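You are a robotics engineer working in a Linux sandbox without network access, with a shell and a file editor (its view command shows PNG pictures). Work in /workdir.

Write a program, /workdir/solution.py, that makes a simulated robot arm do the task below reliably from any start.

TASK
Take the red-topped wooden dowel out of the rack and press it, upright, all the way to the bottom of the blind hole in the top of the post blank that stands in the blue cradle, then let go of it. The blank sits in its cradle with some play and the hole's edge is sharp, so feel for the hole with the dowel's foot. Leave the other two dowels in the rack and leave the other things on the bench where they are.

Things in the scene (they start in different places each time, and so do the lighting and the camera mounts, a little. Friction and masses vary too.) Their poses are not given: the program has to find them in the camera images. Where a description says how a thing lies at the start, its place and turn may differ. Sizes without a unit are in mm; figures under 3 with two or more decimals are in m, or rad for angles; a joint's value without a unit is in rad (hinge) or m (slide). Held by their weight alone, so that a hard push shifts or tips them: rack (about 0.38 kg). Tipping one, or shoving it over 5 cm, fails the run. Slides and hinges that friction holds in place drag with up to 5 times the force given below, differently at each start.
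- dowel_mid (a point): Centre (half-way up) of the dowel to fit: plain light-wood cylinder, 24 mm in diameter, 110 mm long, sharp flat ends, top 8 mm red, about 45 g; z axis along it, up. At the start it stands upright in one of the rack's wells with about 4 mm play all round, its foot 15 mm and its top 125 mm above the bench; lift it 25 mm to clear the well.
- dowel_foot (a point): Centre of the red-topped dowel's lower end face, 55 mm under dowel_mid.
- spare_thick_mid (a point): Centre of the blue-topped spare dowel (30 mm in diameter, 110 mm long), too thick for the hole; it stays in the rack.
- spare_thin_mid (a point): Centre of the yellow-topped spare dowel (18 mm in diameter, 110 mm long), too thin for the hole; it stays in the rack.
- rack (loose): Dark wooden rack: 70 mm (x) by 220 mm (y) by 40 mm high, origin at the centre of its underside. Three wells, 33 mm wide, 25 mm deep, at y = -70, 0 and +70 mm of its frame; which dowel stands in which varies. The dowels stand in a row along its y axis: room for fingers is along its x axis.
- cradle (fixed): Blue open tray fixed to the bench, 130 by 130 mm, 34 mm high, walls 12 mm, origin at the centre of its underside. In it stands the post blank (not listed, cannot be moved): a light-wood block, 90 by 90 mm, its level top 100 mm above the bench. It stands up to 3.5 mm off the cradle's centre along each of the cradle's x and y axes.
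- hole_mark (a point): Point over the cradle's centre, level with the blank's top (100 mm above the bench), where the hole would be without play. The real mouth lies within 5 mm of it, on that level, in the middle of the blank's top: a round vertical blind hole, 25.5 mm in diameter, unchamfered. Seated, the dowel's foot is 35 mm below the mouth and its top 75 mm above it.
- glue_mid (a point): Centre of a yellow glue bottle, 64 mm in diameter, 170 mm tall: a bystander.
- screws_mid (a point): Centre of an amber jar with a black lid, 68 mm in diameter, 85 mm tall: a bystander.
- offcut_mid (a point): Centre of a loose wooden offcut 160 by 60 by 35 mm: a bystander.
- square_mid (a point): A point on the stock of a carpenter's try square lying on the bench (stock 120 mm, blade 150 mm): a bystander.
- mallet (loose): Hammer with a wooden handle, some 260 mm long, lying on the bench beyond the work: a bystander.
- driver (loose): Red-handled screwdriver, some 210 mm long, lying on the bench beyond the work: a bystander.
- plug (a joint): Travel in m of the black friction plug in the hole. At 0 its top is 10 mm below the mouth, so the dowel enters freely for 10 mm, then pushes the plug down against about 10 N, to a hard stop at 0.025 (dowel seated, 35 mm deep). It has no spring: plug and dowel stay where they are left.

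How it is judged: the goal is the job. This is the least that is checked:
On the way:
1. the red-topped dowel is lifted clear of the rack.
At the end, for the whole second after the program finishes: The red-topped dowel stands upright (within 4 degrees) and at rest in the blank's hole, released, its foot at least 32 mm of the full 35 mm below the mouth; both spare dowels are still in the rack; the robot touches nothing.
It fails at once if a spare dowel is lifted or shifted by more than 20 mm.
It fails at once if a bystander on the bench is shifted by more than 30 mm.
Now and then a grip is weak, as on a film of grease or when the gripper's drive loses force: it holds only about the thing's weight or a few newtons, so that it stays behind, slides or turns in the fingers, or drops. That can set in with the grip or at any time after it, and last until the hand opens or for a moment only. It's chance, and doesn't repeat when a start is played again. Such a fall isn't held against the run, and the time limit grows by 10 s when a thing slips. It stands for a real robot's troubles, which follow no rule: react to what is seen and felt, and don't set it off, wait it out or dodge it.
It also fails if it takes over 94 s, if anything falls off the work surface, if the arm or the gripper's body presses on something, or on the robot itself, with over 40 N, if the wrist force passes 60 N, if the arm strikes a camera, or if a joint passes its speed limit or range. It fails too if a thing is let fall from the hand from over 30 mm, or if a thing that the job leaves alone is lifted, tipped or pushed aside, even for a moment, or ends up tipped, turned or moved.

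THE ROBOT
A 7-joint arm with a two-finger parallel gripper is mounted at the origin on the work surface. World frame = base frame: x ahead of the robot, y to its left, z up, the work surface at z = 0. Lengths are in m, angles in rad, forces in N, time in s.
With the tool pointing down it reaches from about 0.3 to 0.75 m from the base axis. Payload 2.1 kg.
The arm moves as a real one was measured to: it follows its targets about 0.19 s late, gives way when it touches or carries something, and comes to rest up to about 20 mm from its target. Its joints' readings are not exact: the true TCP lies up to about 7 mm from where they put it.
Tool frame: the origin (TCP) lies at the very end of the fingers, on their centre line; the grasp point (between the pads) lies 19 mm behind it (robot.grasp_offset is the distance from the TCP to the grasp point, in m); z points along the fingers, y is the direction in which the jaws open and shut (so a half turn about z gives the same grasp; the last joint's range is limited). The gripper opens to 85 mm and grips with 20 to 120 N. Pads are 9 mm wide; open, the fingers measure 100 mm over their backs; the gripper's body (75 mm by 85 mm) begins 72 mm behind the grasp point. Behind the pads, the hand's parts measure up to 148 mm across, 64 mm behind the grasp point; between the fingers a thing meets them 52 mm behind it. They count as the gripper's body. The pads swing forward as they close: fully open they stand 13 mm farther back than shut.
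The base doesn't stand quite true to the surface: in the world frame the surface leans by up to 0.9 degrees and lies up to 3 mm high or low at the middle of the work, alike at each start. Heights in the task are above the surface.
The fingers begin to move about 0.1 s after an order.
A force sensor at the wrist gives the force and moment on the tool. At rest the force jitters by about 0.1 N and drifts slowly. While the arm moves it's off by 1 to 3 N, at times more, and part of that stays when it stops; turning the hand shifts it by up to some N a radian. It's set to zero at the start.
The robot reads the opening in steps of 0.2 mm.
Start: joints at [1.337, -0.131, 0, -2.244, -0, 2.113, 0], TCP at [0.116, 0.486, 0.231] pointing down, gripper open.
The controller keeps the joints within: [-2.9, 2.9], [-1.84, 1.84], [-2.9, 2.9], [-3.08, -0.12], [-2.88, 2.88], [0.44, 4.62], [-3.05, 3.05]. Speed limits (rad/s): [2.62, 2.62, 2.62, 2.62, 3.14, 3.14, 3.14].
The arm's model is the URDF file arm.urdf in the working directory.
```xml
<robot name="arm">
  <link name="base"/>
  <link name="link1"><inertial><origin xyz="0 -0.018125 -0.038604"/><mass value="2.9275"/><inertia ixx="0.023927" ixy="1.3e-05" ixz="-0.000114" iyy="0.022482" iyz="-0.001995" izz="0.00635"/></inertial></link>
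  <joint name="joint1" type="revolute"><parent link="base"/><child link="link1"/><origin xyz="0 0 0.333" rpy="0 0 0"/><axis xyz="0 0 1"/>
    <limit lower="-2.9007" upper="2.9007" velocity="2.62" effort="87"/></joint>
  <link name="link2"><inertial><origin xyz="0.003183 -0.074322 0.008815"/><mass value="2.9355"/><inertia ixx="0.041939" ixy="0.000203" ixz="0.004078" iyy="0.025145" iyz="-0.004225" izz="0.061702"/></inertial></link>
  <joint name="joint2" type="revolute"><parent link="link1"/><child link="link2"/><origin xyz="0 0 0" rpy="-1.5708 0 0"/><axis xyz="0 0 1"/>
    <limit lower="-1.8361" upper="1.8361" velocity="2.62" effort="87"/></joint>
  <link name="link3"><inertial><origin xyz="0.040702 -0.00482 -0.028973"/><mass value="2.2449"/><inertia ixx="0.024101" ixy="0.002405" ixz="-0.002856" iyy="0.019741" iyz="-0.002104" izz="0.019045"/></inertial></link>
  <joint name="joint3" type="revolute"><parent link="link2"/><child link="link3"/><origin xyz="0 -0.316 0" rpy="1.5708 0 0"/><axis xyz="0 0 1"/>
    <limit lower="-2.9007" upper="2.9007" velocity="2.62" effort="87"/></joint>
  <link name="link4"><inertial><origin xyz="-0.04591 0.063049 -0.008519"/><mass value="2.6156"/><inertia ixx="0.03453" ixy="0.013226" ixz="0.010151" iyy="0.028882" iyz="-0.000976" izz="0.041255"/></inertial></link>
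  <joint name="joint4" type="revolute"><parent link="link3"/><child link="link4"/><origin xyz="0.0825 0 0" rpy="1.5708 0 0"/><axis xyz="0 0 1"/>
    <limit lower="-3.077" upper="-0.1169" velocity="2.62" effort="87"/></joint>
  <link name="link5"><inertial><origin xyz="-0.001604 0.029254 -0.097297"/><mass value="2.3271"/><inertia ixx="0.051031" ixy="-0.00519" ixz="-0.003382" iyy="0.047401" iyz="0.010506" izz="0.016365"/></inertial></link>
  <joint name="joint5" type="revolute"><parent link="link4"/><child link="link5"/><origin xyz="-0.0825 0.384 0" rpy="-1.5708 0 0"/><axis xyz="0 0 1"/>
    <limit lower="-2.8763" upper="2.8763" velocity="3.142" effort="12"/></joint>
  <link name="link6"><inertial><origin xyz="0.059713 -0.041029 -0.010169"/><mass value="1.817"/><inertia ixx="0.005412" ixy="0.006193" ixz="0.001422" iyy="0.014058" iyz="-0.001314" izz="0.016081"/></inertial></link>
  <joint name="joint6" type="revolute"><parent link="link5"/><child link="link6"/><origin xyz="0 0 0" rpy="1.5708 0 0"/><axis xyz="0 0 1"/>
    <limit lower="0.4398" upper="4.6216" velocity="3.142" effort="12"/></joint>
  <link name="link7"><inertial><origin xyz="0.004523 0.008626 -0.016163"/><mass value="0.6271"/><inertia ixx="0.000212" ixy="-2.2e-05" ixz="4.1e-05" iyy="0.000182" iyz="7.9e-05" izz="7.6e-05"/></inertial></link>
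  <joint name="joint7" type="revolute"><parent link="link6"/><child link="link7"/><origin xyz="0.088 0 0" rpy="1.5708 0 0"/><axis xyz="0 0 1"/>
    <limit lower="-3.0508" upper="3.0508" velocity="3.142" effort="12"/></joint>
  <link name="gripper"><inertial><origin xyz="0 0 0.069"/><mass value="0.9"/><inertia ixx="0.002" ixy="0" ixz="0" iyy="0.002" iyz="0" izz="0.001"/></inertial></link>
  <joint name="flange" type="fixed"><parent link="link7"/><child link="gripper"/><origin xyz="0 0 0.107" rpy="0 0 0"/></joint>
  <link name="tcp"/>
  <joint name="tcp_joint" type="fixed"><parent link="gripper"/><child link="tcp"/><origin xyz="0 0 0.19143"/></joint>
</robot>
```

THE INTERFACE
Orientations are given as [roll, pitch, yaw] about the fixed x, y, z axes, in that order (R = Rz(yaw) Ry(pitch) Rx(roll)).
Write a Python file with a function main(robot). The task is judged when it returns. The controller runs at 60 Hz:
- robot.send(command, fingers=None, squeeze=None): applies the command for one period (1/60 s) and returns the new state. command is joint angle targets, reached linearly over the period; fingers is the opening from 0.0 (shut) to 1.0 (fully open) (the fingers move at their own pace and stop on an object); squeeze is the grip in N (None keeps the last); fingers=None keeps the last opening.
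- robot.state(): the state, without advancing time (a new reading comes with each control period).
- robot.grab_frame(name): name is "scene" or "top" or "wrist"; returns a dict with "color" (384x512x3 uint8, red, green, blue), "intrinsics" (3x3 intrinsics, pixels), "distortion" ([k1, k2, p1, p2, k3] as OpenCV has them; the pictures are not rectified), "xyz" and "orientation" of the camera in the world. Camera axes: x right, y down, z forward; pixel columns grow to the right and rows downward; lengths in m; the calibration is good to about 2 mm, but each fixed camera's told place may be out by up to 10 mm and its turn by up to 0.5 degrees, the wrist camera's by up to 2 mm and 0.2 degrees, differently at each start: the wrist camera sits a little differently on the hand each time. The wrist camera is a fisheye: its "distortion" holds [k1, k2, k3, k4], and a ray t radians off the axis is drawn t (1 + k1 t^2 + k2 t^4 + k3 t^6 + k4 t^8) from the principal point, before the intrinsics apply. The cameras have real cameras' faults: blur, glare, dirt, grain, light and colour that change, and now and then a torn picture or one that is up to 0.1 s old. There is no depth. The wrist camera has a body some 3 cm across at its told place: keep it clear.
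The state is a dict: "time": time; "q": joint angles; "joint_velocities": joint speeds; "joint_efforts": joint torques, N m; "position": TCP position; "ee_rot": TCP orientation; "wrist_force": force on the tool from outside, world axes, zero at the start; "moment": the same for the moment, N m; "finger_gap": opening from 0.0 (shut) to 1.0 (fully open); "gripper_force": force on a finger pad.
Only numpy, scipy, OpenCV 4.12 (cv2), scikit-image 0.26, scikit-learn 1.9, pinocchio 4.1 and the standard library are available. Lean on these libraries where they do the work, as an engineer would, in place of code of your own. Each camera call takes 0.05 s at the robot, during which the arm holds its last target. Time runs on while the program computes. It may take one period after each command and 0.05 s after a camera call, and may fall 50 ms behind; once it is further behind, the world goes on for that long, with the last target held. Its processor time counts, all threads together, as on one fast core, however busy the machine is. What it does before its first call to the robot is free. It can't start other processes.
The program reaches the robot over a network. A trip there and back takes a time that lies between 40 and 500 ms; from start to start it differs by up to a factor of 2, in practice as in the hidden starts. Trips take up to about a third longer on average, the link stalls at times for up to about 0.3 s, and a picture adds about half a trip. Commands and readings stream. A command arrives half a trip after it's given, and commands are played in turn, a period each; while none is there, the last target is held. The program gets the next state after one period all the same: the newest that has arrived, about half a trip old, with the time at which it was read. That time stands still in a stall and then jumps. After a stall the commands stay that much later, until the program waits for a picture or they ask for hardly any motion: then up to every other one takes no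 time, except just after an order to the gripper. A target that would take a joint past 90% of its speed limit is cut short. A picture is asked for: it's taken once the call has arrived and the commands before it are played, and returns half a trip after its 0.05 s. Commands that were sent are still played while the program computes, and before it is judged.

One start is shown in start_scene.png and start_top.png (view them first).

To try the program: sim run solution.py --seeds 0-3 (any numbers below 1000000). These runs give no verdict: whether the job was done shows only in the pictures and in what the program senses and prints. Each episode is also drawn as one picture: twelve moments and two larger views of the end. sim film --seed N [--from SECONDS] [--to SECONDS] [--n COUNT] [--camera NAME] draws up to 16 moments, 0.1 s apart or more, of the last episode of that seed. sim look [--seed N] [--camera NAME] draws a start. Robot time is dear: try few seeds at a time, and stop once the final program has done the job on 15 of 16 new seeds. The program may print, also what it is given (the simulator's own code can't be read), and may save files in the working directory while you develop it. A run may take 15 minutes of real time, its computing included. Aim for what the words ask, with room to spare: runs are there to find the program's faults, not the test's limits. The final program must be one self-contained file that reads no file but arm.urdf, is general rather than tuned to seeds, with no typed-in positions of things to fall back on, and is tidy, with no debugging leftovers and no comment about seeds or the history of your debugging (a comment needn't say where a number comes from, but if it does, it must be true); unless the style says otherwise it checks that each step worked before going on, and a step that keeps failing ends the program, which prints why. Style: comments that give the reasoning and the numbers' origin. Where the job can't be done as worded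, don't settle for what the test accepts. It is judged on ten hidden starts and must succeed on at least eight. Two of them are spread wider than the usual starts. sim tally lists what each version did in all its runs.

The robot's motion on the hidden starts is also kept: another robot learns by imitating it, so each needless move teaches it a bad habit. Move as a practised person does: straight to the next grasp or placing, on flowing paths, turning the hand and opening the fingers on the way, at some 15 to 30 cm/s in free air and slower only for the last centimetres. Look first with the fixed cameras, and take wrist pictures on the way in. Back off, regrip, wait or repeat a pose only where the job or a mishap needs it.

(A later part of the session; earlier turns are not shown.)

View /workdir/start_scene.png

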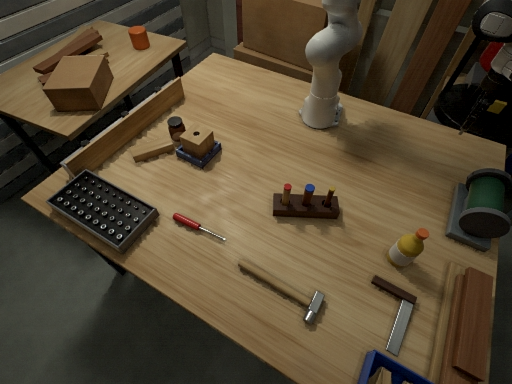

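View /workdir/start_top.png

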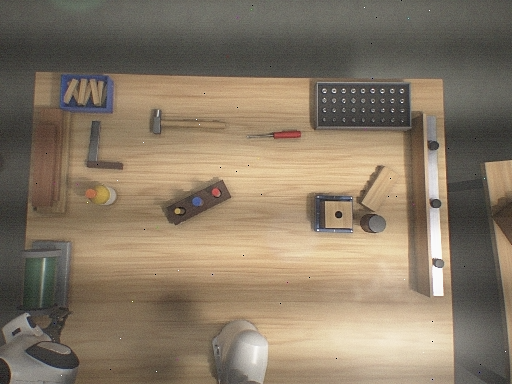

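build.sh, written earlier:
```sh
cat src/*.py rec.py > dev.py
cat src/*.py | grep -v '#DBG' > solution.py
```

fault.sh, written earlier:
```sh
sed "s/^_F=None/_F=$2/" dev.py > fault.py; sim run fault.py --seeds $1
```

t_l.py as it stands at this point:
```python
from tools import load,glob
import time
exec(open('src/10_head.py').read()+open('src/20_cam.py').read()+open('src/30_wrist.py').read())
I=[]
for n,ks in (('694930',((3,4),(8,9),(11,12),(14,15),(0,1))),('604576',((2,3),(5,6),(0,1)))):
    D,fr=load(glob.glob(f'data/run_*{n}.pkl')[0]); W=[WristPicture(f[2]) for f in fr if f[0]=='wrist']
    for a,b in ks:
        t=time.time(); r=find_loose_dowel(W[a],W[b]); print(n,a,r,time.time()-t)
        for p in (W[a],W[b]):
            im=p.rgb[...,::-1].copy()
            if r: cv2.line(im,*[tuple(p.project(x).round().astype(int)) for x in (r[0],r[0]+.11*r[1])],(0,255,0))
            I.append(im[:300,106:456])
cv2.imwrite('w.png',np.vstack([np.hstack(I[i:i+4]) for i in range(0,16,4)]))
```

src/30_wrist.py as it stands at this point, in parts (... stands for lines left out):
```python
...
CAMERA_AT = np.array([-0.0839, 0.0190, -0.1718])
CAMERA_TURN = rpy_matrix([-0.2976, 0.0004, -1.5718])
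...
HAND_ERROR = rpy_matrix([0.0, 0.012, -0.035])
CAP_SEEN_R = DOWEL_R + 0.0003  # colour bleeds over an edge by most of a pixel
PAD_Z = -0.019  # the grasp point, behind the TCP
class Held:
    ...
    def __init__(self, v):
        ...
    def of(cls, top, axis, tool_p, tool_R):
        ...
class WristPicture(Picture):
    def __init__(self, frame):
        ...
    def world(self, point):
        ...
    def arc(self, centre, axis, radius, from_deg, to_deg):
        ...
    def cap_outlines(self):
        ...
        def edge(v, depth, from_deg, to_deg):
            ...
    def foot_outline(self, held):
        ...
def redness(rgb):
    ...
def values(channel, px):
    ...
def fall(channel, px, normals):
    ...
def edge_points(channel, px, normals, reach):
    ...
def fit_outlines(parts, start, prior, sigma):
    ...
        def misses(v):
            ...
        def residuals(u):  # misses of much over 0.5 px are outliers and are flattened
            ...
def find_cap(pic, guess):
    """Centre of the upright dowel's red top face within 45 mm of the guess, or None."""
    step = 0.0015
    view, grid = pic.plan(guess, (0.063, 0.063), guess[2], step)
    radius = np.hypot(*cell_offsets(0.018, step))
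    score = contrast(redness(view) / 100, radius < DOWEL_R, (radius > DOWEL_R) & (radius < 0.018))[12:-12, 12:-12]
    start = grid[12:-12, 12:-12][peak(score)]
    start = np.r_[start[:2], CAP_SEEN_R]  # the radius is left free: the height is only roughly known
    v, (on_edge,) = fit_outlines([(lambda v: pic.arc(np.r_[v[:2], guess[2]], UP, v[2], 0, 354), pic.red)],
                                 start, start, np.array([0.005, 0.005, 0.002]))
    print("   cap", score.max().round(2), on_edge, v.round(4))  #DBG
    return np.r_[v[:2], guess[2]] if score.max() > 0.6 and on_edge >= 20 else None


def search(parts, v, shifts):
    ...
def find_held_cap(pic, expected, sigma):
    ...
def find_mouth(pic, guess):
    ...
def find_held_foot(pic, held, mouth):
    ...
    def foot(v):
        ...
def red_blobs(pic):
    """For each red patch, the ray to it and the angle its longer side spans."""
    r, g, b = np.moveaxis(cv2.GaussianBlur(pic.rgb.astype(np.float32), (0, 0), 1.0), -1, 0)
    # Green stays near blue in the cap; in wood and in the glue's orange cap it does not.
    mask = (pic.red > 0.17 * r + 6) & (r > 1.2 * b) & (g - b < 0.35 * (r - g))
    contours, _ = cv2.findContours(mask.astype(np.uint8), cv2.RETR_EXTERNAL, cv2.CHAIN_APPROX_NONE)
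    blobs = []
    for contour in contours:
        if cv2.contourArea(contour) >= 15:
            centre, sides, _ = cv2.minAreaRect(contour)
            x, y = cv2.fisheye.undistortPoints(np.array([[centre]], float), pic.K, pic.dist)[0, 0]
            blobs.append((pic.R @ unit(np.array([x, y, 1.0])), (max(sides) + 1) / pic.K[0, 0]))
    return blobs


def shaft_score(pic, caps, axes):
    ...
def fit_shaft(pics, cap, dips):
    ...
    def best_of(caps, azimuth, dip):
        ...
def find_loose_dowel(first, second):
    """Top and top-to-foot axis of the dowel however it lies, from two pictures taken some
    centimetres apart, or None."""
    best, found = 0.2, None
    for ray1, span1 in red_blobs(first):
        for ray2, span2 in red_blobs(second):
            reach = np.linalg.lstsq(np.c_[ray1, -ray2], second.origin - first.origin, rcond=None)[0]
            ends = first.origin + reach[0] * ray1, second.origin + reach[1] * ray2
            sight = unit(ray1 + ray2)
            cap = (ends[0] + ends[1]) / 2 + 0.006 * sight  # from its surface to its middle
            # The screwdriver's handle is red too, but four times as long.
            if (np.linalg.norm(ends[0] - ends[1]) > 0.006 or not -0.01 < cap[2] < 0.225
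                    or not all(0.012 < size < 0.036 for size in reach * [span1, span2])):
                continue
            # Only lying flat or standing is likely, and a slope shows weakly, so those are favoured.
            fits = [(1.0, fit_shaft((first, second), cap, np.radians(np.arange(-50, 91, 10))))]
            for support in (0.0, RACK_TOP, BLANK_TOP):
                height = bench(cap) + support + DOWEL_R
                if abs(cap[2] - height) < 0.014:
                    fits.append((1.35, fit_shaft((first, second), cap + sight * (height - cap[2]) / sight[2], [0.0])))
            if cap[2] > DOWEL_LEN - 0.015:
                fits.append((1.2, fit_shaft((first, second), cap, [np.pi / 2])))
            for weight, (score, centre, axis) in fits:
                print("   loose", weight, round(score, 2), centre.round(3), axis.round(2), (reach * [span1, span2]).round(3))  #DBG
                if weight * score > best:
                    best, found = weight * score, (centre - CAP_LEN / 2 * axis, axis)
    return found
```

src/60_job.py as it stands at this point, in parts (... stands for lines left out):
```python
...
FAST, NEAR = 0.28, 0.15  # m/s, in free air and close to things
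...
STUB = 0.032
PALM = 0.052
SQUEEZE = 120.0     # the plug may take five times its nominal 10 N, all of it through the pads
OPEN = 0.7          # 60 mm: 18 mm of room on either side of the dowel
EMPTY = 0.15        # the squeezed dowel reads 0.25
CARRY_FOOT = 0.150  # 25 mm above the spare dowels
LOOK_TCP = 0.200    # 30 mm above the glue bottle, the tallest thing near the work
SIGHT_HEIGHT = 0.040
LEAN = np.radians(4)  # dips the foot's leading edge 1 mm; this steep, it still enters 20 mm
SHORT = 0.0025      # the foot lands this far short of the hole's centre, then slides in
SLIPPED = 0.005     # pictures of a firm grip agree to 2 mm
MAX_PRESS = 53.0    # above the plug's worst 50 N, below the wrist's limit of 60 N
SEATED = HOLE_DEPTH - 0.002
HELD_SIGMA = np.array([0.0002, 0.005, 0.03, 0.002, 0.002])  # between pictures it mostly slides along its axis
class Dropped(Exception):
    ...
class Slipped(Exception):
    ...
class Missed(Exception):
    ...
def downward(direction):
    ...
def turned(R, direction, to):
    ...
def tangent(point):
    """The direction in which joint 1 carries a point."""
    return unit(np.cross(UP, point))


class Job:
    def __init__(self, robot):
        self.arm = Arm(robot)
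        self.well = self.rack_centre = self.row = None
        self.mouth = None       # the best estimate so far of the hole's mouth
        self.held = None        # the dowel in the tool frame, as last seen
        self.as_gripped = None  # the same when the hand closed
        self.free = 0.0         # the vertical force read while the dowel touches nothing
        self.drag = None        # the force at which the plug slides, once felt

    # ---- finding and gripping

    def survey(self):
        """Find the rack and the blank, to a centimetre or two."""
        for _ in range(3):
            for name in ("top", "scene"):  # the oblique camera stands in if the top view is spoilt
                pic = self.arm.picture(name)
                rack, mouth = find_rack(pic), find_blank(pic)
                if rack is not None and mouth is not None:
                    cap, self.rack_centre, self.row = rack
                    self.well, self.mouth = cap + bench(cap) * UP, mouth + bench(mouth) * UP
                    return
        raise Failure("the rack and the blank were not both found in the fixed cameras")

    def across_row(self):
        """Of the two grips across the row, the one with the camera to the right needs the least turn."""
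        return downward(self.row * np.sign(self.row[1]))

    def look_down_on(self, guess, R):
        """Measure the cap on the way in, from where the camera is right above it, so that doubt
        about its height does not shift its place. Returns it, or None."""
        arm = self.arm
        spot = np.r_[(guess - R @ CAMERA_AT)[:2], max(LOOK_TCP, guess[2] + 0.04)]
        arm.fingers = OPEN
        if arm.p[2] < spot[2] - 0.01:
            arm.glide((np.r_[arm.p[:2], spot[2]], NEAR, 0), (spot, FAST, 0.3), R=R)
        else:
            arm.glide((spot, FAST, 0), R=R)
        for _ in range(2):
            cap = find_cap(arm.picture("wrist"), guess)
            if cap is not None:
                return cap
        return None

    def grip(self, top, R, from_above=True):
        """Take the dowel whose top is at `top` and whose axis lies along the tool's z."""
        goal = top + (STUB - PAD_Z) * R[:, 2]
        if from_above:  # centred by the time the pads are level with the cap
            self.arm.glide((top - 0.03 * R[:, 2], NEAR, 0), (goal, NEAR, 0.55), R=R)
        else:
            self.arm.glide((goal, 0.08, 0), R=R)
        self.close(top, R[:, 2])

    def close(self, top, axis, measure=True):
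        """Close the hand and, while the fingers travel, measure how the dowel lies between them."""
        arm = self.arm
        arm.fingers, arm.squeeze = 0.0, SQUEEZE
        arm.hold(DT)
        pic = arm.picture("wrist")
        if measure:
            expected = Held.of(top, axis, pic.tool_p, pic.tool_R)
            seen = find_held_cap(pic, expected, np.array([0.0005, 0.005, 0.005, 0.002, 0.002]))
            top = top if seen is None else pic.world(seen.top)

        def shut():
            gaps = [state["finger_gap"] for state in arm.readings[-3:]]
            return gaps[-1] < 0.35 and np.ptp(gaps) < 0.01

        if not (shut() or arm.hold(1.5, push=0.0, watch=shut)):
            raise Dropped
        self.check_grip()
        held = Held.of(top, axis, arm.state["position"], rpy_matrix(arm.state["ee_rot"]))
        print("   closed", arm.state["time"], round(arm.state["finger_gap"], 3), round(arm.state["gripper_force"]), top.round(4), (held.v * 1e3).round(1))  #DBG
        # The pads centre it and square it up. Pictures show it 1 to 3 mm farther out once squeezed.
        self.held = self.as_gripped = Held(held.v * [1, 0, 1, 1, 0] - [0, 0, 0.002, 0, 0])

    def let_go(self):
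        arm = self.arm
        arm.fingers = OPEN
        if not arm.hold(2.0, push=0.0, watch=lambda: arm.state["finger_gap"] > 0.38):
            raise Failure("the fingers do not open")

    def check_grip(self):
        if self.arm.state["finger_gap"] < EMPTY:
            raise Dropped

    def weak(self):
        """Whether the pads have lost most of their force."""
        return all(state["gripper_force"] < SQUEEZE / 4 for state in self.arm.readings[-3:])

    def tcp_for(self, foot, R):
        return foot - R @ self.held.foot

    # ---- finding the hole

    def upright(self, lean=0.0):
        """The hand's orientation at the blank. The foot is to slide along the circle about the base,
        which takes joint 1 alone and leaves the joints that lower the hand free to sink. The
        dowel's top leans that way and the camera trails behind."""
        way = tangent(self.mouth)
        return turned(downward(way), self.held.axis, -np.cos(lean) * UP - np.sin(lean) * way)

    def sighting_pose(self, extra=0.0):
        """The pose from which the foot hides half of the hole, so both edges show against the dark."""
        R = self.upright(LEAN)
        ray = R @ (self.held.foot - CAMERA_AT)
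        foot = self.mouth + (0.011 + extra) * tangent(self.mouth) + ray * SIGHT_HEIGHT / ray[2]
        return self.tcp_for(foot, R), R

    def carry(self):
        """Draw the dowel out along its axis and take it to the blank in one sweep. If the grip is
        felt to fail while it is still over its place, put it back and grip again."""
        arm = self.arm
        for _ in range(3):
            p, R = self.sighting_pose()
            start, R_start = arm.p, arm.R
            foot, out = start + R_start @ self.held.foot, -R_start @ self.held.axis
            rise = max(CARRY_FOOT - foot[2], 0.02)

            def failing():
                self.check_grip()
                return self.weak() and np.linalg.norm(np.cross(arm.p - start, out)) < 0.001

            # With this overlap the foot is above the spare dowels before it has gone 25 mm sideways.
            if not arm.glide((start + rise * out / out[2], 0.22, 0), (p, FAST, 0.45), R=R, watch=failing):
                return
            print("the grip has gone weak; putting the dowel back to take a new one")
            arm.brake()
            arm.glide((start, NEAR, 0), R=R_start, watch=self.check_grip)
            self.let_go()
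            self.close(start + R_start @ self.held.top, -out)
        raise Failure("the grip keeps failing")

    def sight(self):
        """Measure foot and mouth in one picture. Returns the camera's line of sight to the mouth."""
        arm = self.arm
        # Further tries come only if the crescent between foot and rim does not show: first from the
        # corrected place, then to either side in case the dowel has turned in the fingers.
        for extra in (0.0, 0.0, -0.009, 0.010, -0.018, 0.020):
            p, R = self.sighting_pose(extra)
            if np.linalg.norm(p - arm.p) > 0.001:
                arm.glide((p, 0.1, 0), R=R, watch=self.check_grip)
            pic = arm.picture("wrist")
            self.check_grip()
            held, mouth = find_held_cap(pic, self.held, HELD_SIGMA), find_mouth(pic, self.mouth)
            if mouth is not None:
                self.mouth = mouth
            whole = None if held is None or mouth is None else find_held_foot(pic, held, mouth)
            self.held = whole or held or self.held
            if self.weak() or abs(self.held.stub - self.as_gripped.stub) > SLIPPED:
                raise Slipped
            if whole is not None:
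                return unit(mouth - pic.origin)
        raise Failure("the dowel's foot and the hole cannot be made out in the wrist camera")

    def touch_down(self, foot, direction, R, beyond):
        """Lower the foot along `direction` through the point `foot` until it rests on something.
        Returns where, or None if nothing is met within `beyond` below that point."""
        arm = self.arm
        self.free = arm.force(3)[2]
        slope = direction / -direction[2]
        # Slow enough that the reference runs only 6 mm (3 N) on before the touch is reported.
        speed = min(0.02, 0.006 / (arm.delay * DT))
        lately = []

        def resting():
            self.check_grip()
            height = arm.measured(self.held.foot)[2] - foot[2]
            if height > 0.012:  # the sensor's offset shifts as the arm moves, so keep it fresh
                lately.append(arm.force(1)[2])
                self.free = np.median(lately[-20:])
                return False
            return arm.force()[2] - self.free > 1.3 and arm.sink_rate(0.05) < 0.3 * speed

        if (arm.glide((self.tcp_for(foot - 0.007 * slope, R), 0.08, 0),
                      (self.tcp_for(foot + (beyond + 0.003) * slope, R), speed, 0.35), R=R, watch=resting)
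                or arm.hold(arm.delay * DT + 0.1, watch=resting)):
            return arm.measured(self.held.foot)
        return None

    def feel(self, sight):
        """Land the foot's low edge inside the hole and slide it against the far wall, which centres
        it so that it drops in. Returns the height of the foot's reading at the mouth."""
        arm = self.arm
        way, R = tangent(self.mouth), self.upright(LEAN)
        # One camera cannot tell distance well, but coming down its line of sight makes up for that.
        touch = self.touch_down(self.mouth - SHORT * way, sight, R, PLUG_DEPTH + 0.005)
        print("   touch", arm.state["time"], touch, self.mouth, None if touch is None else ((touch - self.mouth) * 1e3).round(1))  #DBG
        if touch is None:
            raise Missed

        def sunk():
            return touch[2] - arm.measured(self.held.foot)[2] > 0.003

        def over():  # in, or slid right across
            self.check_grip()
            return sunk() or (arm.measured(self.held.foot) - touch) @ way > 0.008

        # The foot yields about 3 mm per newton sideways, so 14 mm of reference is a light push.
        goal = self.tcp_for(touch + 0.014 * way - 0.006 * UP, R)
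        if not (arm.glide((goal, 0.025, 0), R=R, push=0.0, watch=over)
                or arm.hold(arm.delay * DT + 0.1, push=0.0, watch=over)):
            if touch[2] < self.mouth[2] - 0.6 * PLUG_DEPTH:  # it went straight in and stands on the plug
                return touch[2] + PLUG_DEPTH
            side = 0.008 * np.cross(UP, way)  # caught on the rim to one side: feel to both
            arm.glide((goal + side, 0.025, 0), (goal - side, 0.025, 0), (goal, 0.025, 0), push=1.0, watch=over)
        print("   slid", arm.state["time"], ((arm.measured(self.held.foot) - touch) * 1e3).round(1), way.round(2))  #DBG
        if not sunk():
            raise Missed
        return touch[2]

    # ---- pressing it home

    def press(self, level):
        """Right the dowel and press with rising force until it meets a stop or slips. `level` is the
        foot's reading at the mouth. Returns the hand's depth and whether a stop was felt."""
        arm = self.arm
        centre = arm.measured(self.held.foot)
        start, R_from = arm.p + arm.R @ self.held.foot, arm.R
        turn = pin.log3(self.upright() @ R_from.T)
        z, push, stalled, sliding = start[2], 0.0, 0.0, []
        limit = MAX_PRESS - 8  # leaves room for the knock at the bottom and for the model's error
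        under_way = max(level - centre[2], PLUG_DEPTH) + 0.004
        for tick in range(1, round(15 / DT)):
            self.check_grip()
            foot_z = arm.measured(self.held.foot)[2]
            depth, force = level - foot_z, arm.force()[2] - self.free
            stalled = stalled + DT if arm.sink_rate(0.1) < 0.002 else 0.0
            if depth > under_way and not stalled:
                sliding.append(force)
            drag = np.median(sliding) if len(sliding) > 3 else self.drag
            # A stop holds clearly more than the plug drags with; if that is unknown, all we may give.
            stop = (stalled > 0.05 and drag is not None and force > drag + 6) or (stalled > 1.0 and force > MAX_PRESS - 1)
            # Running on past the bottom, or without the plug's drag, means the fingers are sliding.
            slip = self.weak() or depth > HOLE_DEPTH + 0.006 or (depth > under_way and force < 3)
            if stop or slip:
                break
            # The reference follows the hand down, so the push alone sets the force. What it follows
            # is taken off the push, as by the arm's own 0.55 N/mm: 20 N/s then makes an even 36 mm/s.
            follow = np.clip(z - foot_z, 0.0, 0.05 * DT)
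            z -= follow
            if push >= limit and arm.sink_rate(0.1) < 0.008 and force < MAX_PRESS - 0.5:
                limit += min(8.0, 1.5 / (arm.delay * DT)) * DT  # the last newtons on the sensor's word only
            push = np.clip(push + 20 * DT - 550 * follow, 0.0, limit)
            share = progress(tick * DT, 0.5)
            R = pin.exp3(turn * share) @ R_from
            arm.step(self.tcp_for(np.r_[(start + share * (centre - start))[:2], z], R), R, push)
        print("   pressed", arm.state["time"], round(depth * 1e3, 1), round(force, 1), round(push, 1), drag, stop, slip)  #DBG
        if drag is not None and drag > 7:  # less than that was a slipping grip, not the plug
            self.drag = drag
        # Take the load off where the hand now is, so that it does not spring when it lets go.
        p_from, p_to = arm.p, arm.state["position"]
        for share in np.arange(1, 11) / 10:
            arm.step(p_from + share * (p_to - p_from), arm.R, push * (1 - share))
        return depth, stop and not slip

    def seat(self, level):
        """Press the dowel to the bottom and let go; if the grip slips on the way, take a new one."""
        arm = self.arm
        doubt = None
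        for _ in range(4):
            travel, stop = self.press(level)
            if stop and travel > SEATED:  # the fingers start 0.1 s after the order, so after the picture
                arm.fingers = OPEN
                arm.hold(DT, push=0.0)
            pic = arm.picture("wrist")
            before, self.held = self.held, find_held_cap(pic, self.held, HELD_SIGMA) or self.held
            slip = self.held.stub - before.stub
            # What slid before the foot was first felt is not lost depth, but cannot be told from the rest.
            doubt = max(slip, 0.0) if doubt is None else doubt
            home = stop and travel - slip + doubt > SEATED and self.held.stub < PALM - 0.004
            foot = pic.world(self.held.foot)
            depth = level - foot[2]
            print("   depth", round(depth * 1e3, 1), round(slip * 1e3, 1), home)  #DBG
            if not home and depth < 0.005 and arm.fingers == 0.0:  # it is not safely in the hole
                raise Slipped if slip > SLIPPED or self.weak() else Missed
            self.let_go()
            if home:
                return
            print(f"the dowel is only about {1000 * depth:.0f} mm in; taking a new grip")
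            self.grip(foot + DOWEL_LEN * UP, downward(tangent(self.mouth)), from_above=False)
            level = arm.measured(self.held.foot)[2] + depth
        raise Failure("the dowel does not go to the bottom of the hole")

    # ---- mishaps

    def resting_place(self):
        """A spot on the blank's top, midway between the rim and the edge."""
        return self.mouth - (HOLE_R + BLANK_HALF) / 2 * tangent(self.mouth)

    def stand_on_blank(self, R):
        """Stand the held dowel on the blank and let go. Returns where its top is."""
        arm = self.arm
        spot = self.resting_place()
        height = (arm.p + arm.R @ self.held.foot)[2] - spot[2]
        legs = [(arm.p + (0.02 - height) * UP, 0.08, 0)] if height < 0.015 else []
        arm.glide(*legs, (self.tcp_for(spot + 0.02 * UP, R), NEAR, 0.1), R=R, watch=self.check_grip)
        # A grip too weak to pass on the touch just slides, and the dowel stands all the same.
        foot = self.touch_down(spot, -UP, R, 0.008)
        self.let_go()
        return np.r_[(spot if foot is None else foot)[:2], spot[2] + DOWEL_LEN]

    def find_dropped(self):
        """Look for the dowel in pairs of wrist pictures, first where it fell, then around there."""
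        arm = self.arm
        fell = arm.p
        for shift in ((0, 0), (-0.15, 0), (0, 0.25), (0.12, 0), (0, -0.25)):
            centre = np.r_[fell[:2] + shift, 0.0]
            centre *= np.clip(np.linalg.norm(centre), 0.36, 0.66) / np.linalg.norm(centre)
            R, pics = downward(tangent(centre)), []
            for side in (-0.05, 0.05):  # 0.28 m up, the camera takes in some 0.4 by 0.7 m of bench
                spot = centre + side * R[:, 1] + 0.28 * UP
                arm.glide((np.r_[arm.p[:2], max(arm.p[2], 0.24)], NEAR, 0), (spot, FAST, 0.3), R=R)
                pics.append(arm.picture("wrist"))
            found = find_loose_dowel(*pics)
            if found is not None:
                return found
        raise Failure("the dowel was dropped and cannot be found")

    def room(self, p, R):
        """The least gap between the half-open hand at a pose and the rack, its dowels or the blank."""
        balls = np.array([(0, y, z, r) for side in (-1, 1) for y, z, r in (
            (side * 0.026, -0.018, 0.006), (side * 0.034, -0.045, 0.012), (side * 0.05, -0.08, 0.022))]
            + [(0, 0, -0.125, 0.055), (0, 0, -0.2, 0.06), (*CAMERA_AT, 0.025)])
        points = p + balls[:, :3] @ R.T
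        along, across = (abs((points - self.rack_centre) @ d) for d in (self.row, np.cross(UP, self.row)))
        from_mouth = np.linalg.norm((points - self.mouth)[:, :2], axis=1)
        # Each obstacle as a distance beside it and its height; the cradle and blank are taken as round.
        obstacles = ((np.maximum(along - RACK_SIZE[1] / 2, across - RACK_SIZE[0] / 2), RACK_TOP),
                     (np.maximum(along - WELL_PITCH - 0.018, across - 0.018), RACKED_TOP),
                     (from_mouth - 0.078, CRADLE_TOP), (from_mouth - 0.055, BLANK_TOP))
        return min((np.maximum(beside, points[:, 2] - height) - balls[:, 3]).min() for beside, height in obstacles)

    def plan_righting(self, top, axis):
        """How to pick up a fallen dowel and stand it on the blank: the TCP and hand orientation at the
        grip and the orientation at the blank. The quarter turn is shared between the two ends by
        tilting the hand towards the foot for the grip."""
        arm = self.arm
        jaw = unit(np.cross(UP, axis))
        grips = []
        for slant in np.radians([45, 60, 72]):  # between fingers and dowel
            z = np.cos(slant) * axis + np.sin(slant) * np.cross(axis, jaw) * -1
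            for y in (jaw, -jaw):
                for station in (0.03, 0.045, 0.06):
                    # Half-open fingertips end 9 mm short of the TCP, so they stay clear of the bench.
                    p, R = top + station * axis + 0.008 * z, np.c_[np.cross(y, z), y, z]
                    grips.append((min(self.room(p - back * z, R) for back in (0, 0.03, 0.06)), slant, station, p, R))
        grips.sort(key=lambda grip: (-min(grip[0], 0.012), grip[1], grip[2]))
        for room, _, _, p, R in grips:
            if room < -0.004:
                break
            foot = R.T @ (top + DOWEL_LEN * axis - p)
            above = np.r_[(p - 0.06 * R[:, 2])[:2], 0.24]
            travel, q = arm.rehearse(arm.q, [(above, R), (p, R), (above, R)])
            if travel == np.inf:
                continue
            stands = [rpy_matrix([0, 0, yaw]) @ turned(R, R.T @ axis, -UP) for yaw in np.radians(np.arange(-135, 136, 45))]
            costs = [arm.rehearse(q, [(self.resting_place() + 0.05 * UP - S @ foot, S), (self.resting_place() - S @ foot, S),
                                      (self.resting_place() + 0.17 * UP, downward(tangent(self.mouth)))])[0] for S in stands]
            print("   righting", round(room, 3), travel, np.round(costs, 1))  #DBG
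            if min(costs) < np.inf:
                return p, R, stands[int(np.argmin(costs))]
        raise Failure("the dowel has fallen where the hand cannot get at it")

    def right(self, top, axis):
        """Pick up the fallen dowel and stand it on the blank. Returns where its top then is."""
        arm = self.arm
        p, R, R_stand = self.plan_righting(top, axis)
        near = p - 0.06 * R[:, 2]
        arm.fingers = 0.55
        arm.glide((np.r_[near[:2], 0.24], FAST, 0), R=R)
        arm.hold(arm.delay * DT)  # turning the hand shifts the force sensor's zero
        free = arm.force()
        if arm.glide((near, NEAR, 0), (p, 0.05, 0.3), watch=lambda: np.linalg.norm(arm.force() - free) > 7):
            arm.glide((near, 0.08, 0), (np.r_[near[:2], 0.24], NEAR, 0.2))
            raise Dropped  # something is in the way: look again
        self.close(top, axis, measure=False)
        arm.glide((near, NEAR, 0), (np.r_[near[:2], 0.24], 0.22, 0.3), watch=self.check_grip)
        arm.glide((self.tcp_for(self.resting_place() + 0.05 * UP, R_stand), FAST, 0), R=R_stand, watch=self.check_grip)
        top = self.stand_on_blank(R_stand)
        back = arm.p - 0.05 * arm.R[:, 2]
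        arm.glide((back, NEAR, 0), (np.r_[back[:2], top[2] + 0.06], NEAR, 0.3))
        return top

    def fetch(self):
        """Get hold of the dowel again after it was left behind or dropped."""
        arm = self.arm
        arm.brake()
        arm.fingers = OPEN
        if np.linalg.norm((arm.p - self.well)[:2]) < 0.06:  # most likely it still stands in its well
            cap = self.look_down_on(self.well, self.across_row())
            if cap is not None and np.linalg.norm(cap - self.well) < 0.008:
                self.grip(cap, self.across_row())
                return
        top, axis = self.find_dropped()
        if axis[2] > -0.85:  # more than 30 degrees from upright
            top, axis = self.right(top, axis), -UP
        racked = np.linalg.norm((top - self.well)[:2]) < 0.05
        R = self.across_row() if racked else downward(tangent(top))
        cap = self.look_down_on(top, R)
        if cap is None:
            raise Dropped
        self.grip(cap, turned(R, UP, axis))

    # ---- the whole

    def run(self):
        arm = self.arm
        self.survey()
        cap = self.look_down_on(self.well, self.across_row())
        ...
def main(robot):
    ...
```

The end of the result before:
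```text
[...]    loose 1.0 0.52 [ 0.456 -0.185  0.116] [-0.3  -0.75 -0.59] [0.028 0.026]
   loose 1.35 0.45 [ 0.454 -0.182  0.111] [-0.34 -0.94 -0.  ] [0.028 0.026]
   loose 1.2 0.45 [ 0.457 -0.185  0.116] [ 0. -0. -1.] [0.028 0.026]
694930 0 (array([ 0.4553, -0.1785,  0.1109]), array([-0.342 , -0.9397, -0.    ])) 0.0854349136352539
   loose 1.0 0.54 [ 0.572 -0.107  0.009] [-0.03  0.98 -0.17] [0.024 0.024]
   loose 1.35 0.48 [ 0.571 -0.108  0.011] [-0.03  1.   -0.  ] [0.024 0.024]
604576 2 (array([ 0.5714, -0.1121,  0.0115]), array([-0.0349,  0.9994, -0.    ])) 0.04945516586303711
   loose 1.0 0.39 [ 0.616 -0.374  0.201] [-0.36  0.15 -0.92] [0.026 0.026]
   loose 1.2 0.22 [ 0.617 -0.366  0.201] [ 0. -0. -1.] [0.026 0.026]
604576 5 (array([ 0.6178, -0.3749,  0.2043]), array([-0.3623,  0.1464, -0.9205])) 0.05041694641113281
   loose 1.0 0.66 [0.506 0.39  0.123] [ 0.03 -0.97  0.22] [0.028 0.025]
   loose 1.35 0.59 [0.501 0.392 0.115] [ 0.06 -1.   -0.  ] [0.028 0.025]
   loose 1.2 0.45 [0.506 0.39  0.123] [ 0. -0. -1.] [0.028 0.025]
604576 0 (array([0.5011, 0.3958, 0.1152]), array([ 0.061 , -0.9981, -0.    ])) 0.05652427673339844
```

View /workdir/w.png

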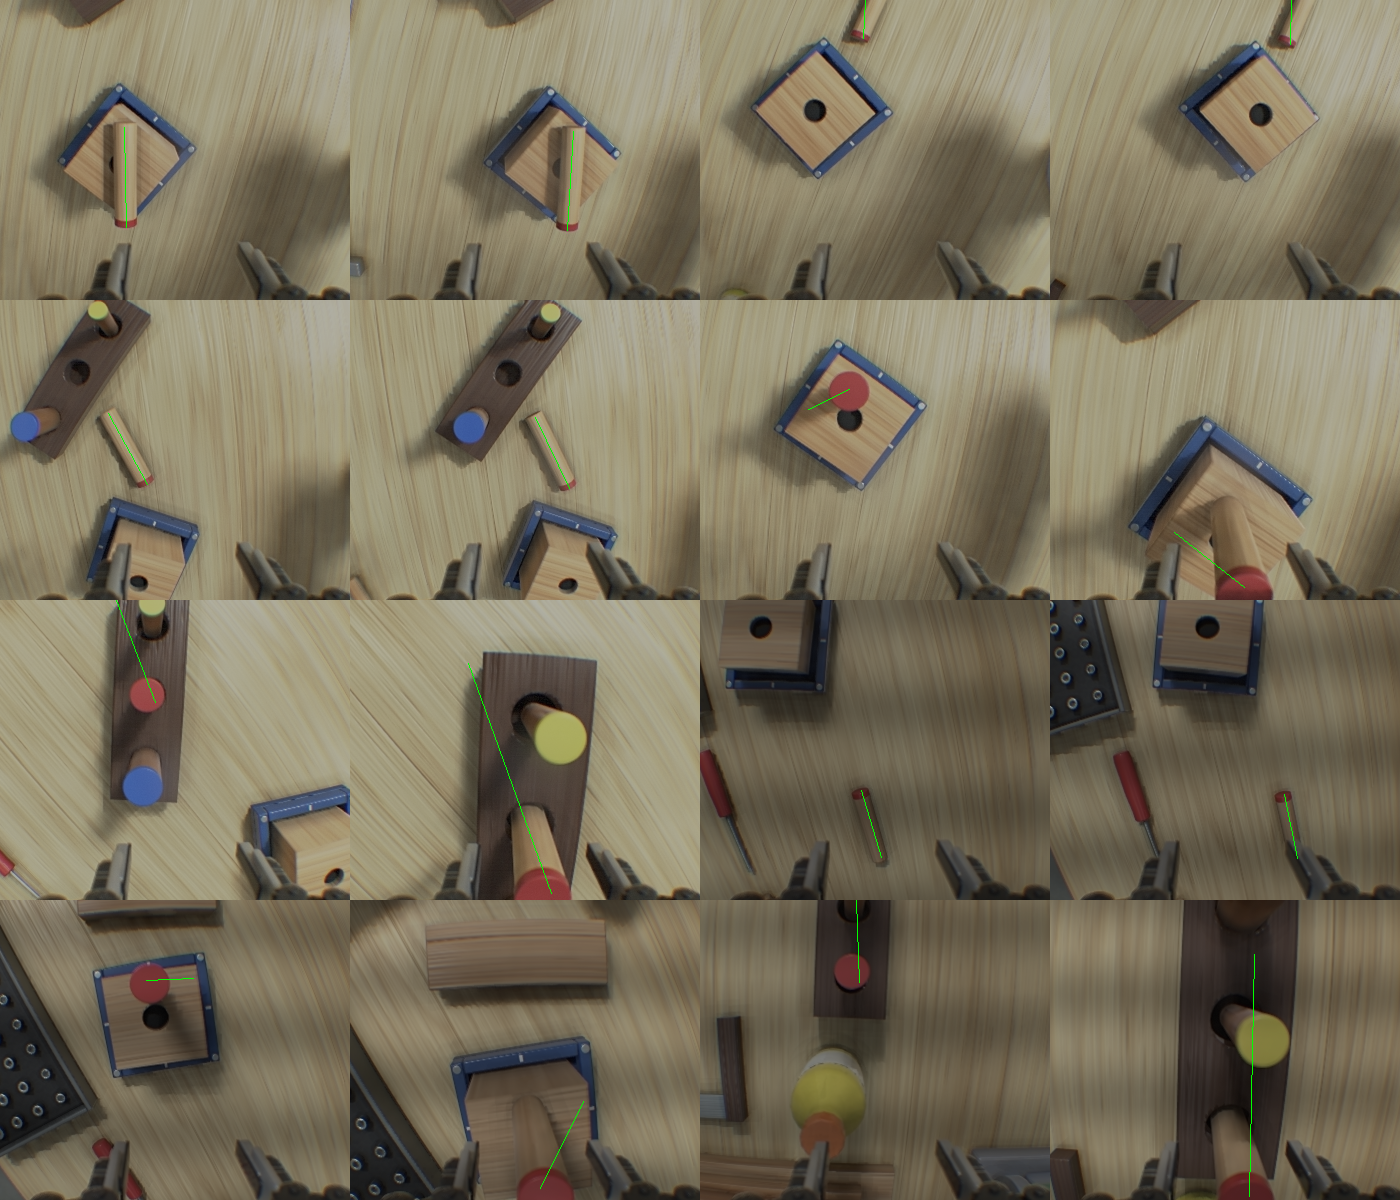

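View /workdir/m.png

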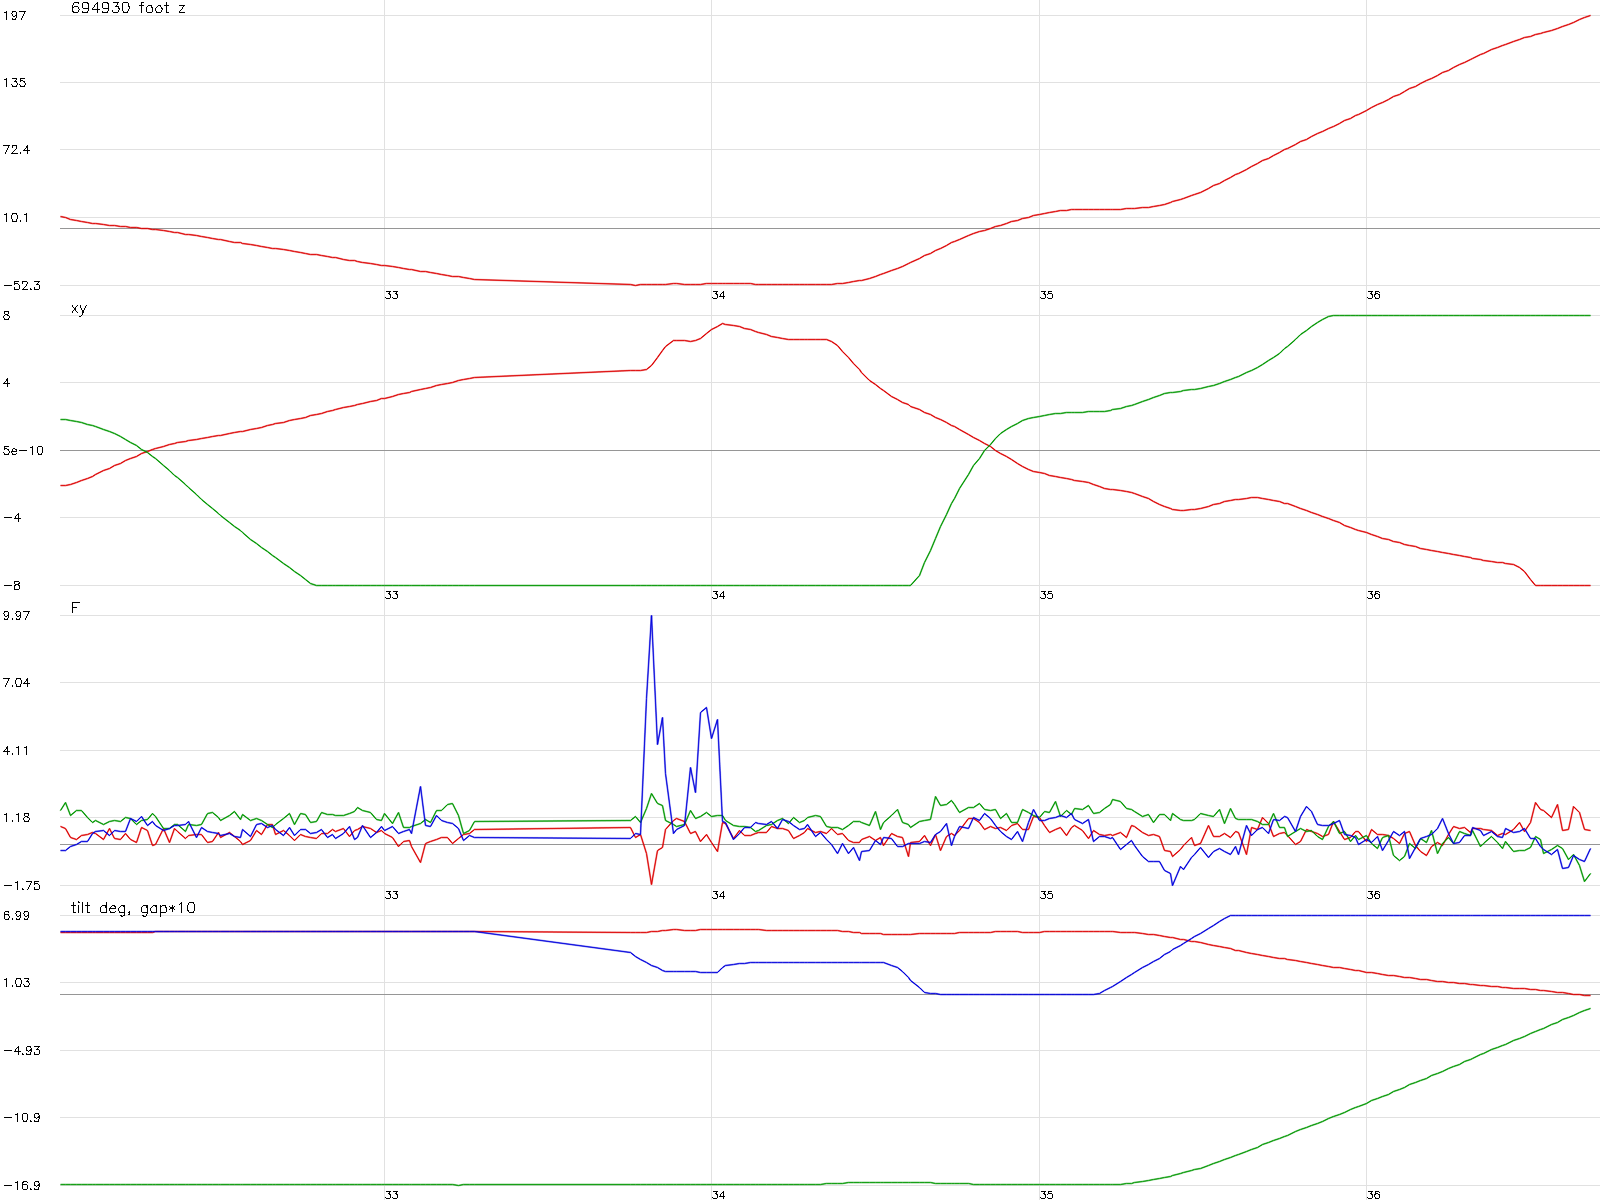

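```bash
cd /workdir; python3 - <<'E'
def rep(s,a,b):
    assert a in s,a
    return s.replace(a,b)
s=open('src/30_wrist.py').read()
s=rep(s,'the ray to it and the angle its longer side spans."""','the ray to it, the angle its longer side spans, and whether it is round."""')
s=rep(s,"(max(sides) + 1) / pic.K[0, 0]))","(max(sides) + 1) / pic.K[0, 0],\n                          min(sides) > 0.72 * max(sides)))")
s=rep(s,"for ray1, span1 in","for ray1, span1, round1 in"); s=rep(s,"for ray2, span2 in","for ray2, span2, round2 in")
s=rep(s,'''            # Only lying flat or standing is likely, and a slope shows weakly, so those are favoured.
''','''            if round1 and round2 and cap[2] > DOWEL_LEN - 0.02:  # standing: its shaft hardly shows
                return cap + CAP_LEN / 2 * UP, -UP
            # A slope shows only weakly from above, and lying flat on something is far likelier.
''')
s=rep(s,"np.arange(-50, 91, 10)","np.arange(-50, 61, 10)")
s=rep(s,'''            if cap[2] > DOWEL_LEN - 0.015:
                fits.append((1.2, fit_shaft((first, second), cap, [np.pi / 2])))
''','')
s=rep(s,"if score.max() > 0.6 and on_edge >= 20","if score.max() > 0.55 and on_edge >= 20 and 0.0105 < v[2] < 0.0145")
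open('src/30_wrist.py','w').write(s)
s=open('src/60_job.py').read()
a=s.index("        if np.linalg.norm((arm.p - self.well)[:2]) < 0.06"); b=s.index("    # ---- the whole")
s=s[:a]+'''        cap = None
        if self.in_rack:  # then it has most likely stayed in its well
            cap = self.look_down_on(self.well, self.across_row())
        if cap is None:
            top, axis = self.find_dropped()
            if axis[2] > -0.99:
                top = self.right(top, axis)
            racked = np.linalg.norm((top - self.well)[:2]) < 0.05
            cap = self.look_down_on(top, self.across_row() if racked else downward(tangent(top)))
            if cap is None:
                raise Dropped
        R = arm.R
        # Back in its well it may lean on the well's edge, and is then gripped along its slant.
        off = (cap - self.well) * [1, 1, 0]
        if 0.010 < np.linalg.norm(off) < 0.05:
            R = turned(R, UP, unit(-off + 0.004 * unit(off) - (RACKED_TOP - RACK_TOP) * UP))
        self.grip(cap, R)

'''+s[b:]
s=rep(s,"        if self.in_rack:  # then it has most likely stayed in its well","        if np.linalg.norm((arm.p - self.well)[:2]) < 0.1:  # lost so soon, it has most likely stayed in its well")
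open('src/60_job.py','w').write(s)
E
python3 t_l.py | grep -v loose; sh build.sh
echo A stay behind; sh fault.sh 13 "('True',.31,75)" | grep -v picture:
echo B weak felt; sh fault.sh 14 "('True',0,200,1)" | grep -v picture:
echo C slip in press;  sh fault.sh 15 "('F>10 and d>.1 and z<.142',.29,200)" | grep -v picture:
echo D slide in transit;  sh fault.sh 16 "('d>.1',.30,3)" | grep -v picture:
```

```text
694930 3 (array([0.3934, 0.1408, 0.1133]), array([ 0.2164, -0.9763, -0.    ])) 0.05532526969909668
694930 8 (array([ 0.3946, -0.0278,  0.0121]), array([ 0.3173, -0.9483, -0.    ])) 0.05763697624206543
694930 11 (array([ 0.3887, -0.0217,  0.0121]), array([ 0.3338, -0.9426, -0.    ])) 0.07138442993164062
694930 14 (array([0.4183, 0.0504, 0.205 ]), array([-0., -0., -1.])) 0.011804819107055664
694930 0 (array([ 0.4567, -0.1855,  0.1199]), array([-0., -0., -1.])) 0.03524470329284668
604576 2 (array([ 0.5714, -0.1121,  0.0115]), array([-0.0349,  0.9994, -0.    ])) 0.05069279670715332
604576 5 (array([ 0.6174, -0.3704,  0.2046]), array([-0., -0., -1.])) 0.013216972351074219
604576 0 (array([0.506 , 0.3896, 0.127 ]), array([-0., -0., -1.])) 0.010131597518920898
A stay behind
seed 13: ran (17.47 s, 0.17 s of it while the program computed)
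  peaks (forces smoothed over 0.04 s; joint_speed as a share of its limit): {'wrist_N': 24.34, 'joint_speed': 0.27}
  printed:
       cap 0.93 60 [0.543  0.2142 0.0125]
       heldcap [19, 18] [ 0.8 -1.6 35.8 -1.2 -1. ]
       FAULT 5.0167
       closed 5.0667 0.247 117 [0.5421 0.2153 0.1308] [ 0.4 -1.8 35.4 -2.3 -1.7]
    the grip has gone weak; putting the dowel back to take a new one
       heldcap [20, 18] [ 1.2 -0.4 36.9 -2.9 -0.6]
       closed 6.9583 0.247 117 [0.5431 0.2154 0.1307] [ 0.9 -0.6 36.4 -3.6 -1.2]
       heldcap [15, 18] [ 1.3 -0.9 36.4 -5.2  0.3]
       mouth 83.6 27 [ 0.5112 -0.1587  0.0992]
       foot 18 16 8.7 [ 1.7 -0.9 36.1  1.3  2.4]
       touch 11.525 [ 0.5110953  -0.15978613  0.09242235] [ 0.51116903 -0.1586528   0.09917499] [-0.1 -1.1 -6.8]
       pressed 14.4583 36.3 20.4 22.1 12.212921625393793 True False
       heldcap [17, 18] [ 1.9 -0.8 35.7  0.3  2.5]
       depth 36.5 -0.4 True
    done: the dowel is seated and released
    data/run_1799219899851785845.pkl
1 run
B weak felt
seed 14: ran (15.72 s, 0.2 s of it while the program computed)
  peaks (forces smoothed over 0.04 s; joint_speed as a share of its limit): {'wrist_N': 22.48, 'joint_speed': 0.3}
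  printed:
       cap 0.93 60 [0.4903 0.137  0.0126]
       heldcap [21, 19] [ 2.4 -0.1 32.7 -1.2  0.6]
       FAULT 4.7083
       closed 4.7583 0.247 5 [0.4892 0.1386 0.1268] [ 2.4 -0.5 32.1  0.1 -1. ]
    the grip has gone weak; putting the dowel back to take a new one
       heldcap [21, 19] [ 3.2 -0.6 31.7  0.  -0.4]
       closed 6.1583 0.247 117 [0.4887 0.1393 0.1258] [ 3.1 -0.9 31.1  0.1 -1.5]
       heldcap [18, 19] [ 3.3 -0.9 31.2 -0.5 -0. ]
       mouth 94.4 26 [ 0.6154 -0.2609  0.0984]
       foot 15 15 12.8 [ 3.3 -0.8 31.  -3.5  4.4]
       touch 10.5667 [ 0.61453706 -0.26277237  0.09699202] [ 0.61544348 -0.26086169  0.09843248] [-0.9 -1.9 -1.4]
       slid 10.85 [ 0.2  1.2 -3.5] [ 0.39  0.92 -0.  ]
       pressed 12.7333 35.2 19.3 21.0 12.685947023092552 True False
       heldcap [18, 19] [ 3.5 -0.9 30.8 -4.   4.6]
       depth 35.1 -0.2 True
    done: the dowel is seated and released
    data/run_1799219932534335484.pkl
1 run
C slip in press
seed 15: ran (24.33 s, 0.33 s of it while the program computed)
  peaks (forces smoothed over 0.04 s; joint_speed as a share of its limit): {'wrist_N': 13.13, 'joint_speed': 0.3}
  printed:
       cap 0.92 60 [ 0.5562 -0.2856  0.0127]
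       heldcap [20, 17] [ 0.4  1.2 32.6 -1.1  0.7]
       closed 6.2167 0.247 117 [ 0.5565 -0.2849  0.124 ] [ 0.7  0.8 32.4  0.5 -0.8]
       heldcap [17, 19] [ 1.   1.6 32.2 -0.8  0.1]
       mouth 91.0 31 [0.5432 0.3206 0.1028]
       foot 14 0 17.5 [ 1.3  1.5 31.9  1.6 -1.6]
       heldcap [17, 19] [ 1.2  1.5 31.9 -1.4  0.2]
       mouth 64.1 30 [0.5432 0.3206 0.1028]
       foot 18 8 9.9 [ 1.2  1.5 31.9 -1.4  0.2]
       touch 12.1667 [0.54477924 0.31753642 0.10347576] [0.54320743 0.32061516 0.10277496] [ 1.6 -3.1  0.7]
       slid 12.8417 [-1.6  3.  -3.6] [-0.51  0.86  0.  ]
       FAULT 14.2167
       pressed 14.5917 36.6 4.5 19.3 12.463572100133902 False True
       heldcap [9, 0] [ 1.2 -2.7 48.7 -1.5  0.2]
       depth 58.6 0.0 False
    the dowel is only about 59 mm in; taking a new grip
       heldcap [8, 1] [ 0.6 -4.8 49.6  0.6 -0.7]
       closed 16.85 0.247 118 [0.5416 0.3192 0.1549] [-0.2 -1.4 31.6  1.4 -1.1]
       pressed 16.85 58.6 2.4 0.0 12.463572100133902 False True
       heldcap [9, 1] [-0.1 -4.2 50.3  0.9  0.2]
       depth 58.7 0.0 False
    the dowel is only about 59 mm in; taking a new grip
       heldcap [11, 0] [ 0.9 -3.8 49.1  0.7  0.4]
       closed 18.85 0.247 118 [0.543  0.3199 0.1528] [ 0.8  0.  29.6 -0.1 -1.5]
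       pressed 18.85 58.7 2.9 0.0 12.463572100133902 False True
       heldcap [7, 0] [ 0.9 -4.8 49.2 -0.6  0.3]
       depth 58.8 0.0 False
    the dowel is only about 59 mm in; taking a new grip
       heldcap [10, 0] [-0.3 -3.3 50.3 -0.2  0.4]
       closed 20.8583 0.247 121 [0.5431 0.32   0.1507] [-0.6 -0.  27.6 -0.1 -2.9]
       pressed 20.8583 58.8 5.1 0.0 12.463572100133902 False True
       heldcap [9, 1] [-0.6 -3.9 50.6 -0.6  0.2]
       depth 58.8 0.0 False
    the dowel is only about 59 mm in; taking a new grip
       heldcap [11, 0] [ 0.4 -3.6 49.7 -0.2 -1.2]
       closed 22.8333 0.247 121 [0.5434 0.3201 0.1487] [ 0.8  0.3 25.6 -0.1 -3.5]
    stopped: the dowel does not go to the bottom of the hole
    data/run_1799219986003378721.pkl
1 run
D slide in transit
seed 16: ran (20.17 s, 0.33 s of it while the program computed)
  peaks (forces smoothed over 0.04 s; joint_speed as a share of its limit): {'wrist_N': 24.69, 'joint_speed': 0.23}
  printed:
       cap 0.93 60 [0.5545 0.204  0.0127]
       heldcap [21, 19] [ 2.  -1.1 33.8 -1.6 -0.7]
       closed 4.9417 0.247 117 [0.5538 0.2058 0.1286] [ 1.7 -1.3 33.4 -1.4 -1.7]
    the grip has gone weak; putting the dowel back to take a new one
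       heldcap [20, 19] [ 1.9  0.1 33.7 -2.1 -1.5]
       closed 6.7833 0.247 117 [0.5553 0.2058 0.1281] [ 1.7 -0.1 33.2 -2.6 -2.3]
       FAULT 8.225
       heldcap [20, 18] [ 2.1  0.2 26.  -4.   0.1]
       mouth 80.8 26 [ 0.521  -0.14    0.0992]
       foot 17 15 10.7 [ 2.5  0.1 25.6  1.2 -0.1]
    the grip has slipped; standing the dowel on the blank to take a new one
       heldcap [21, 19] [-0.4  1.2 32.4 -0.  -0.1]
       closed 12.4917 0.247 117 [ 0.5153 -0.168   0.2092] [-0.5  0.9 31.9 -0.2 -1.3]
       heldcap [21, 19] [-0.4  0.1 31.7 -0.7  0.1]
       mouth 101.1 31 [ 0.5208 -0.1397  0.0992]
       foot 15 15 14.8 [-0.3  0.1 31.5 -4.4  1.1]
       touch 14.9833 [ 0.52057967 -0.14163459  0.09800792] [ 0.52079397 -0.13967987  0.09921996] [-0.2 -2.  -1.2]
       slid 15.1667 [-0.3  1.2 -3.1] [ 0.26  0.97 -0.  ]
       pressed 17.1167 34.8 20.6 22.7 12.414982958595555 True False
       heldcap [21, 19] [-0.3  0.1 31.6 -4.1  1.1]
       depth 34.5 0.1 True
    done: the dowel is seated and released
    data/run_1799220047820450271.pkl
1 run
```

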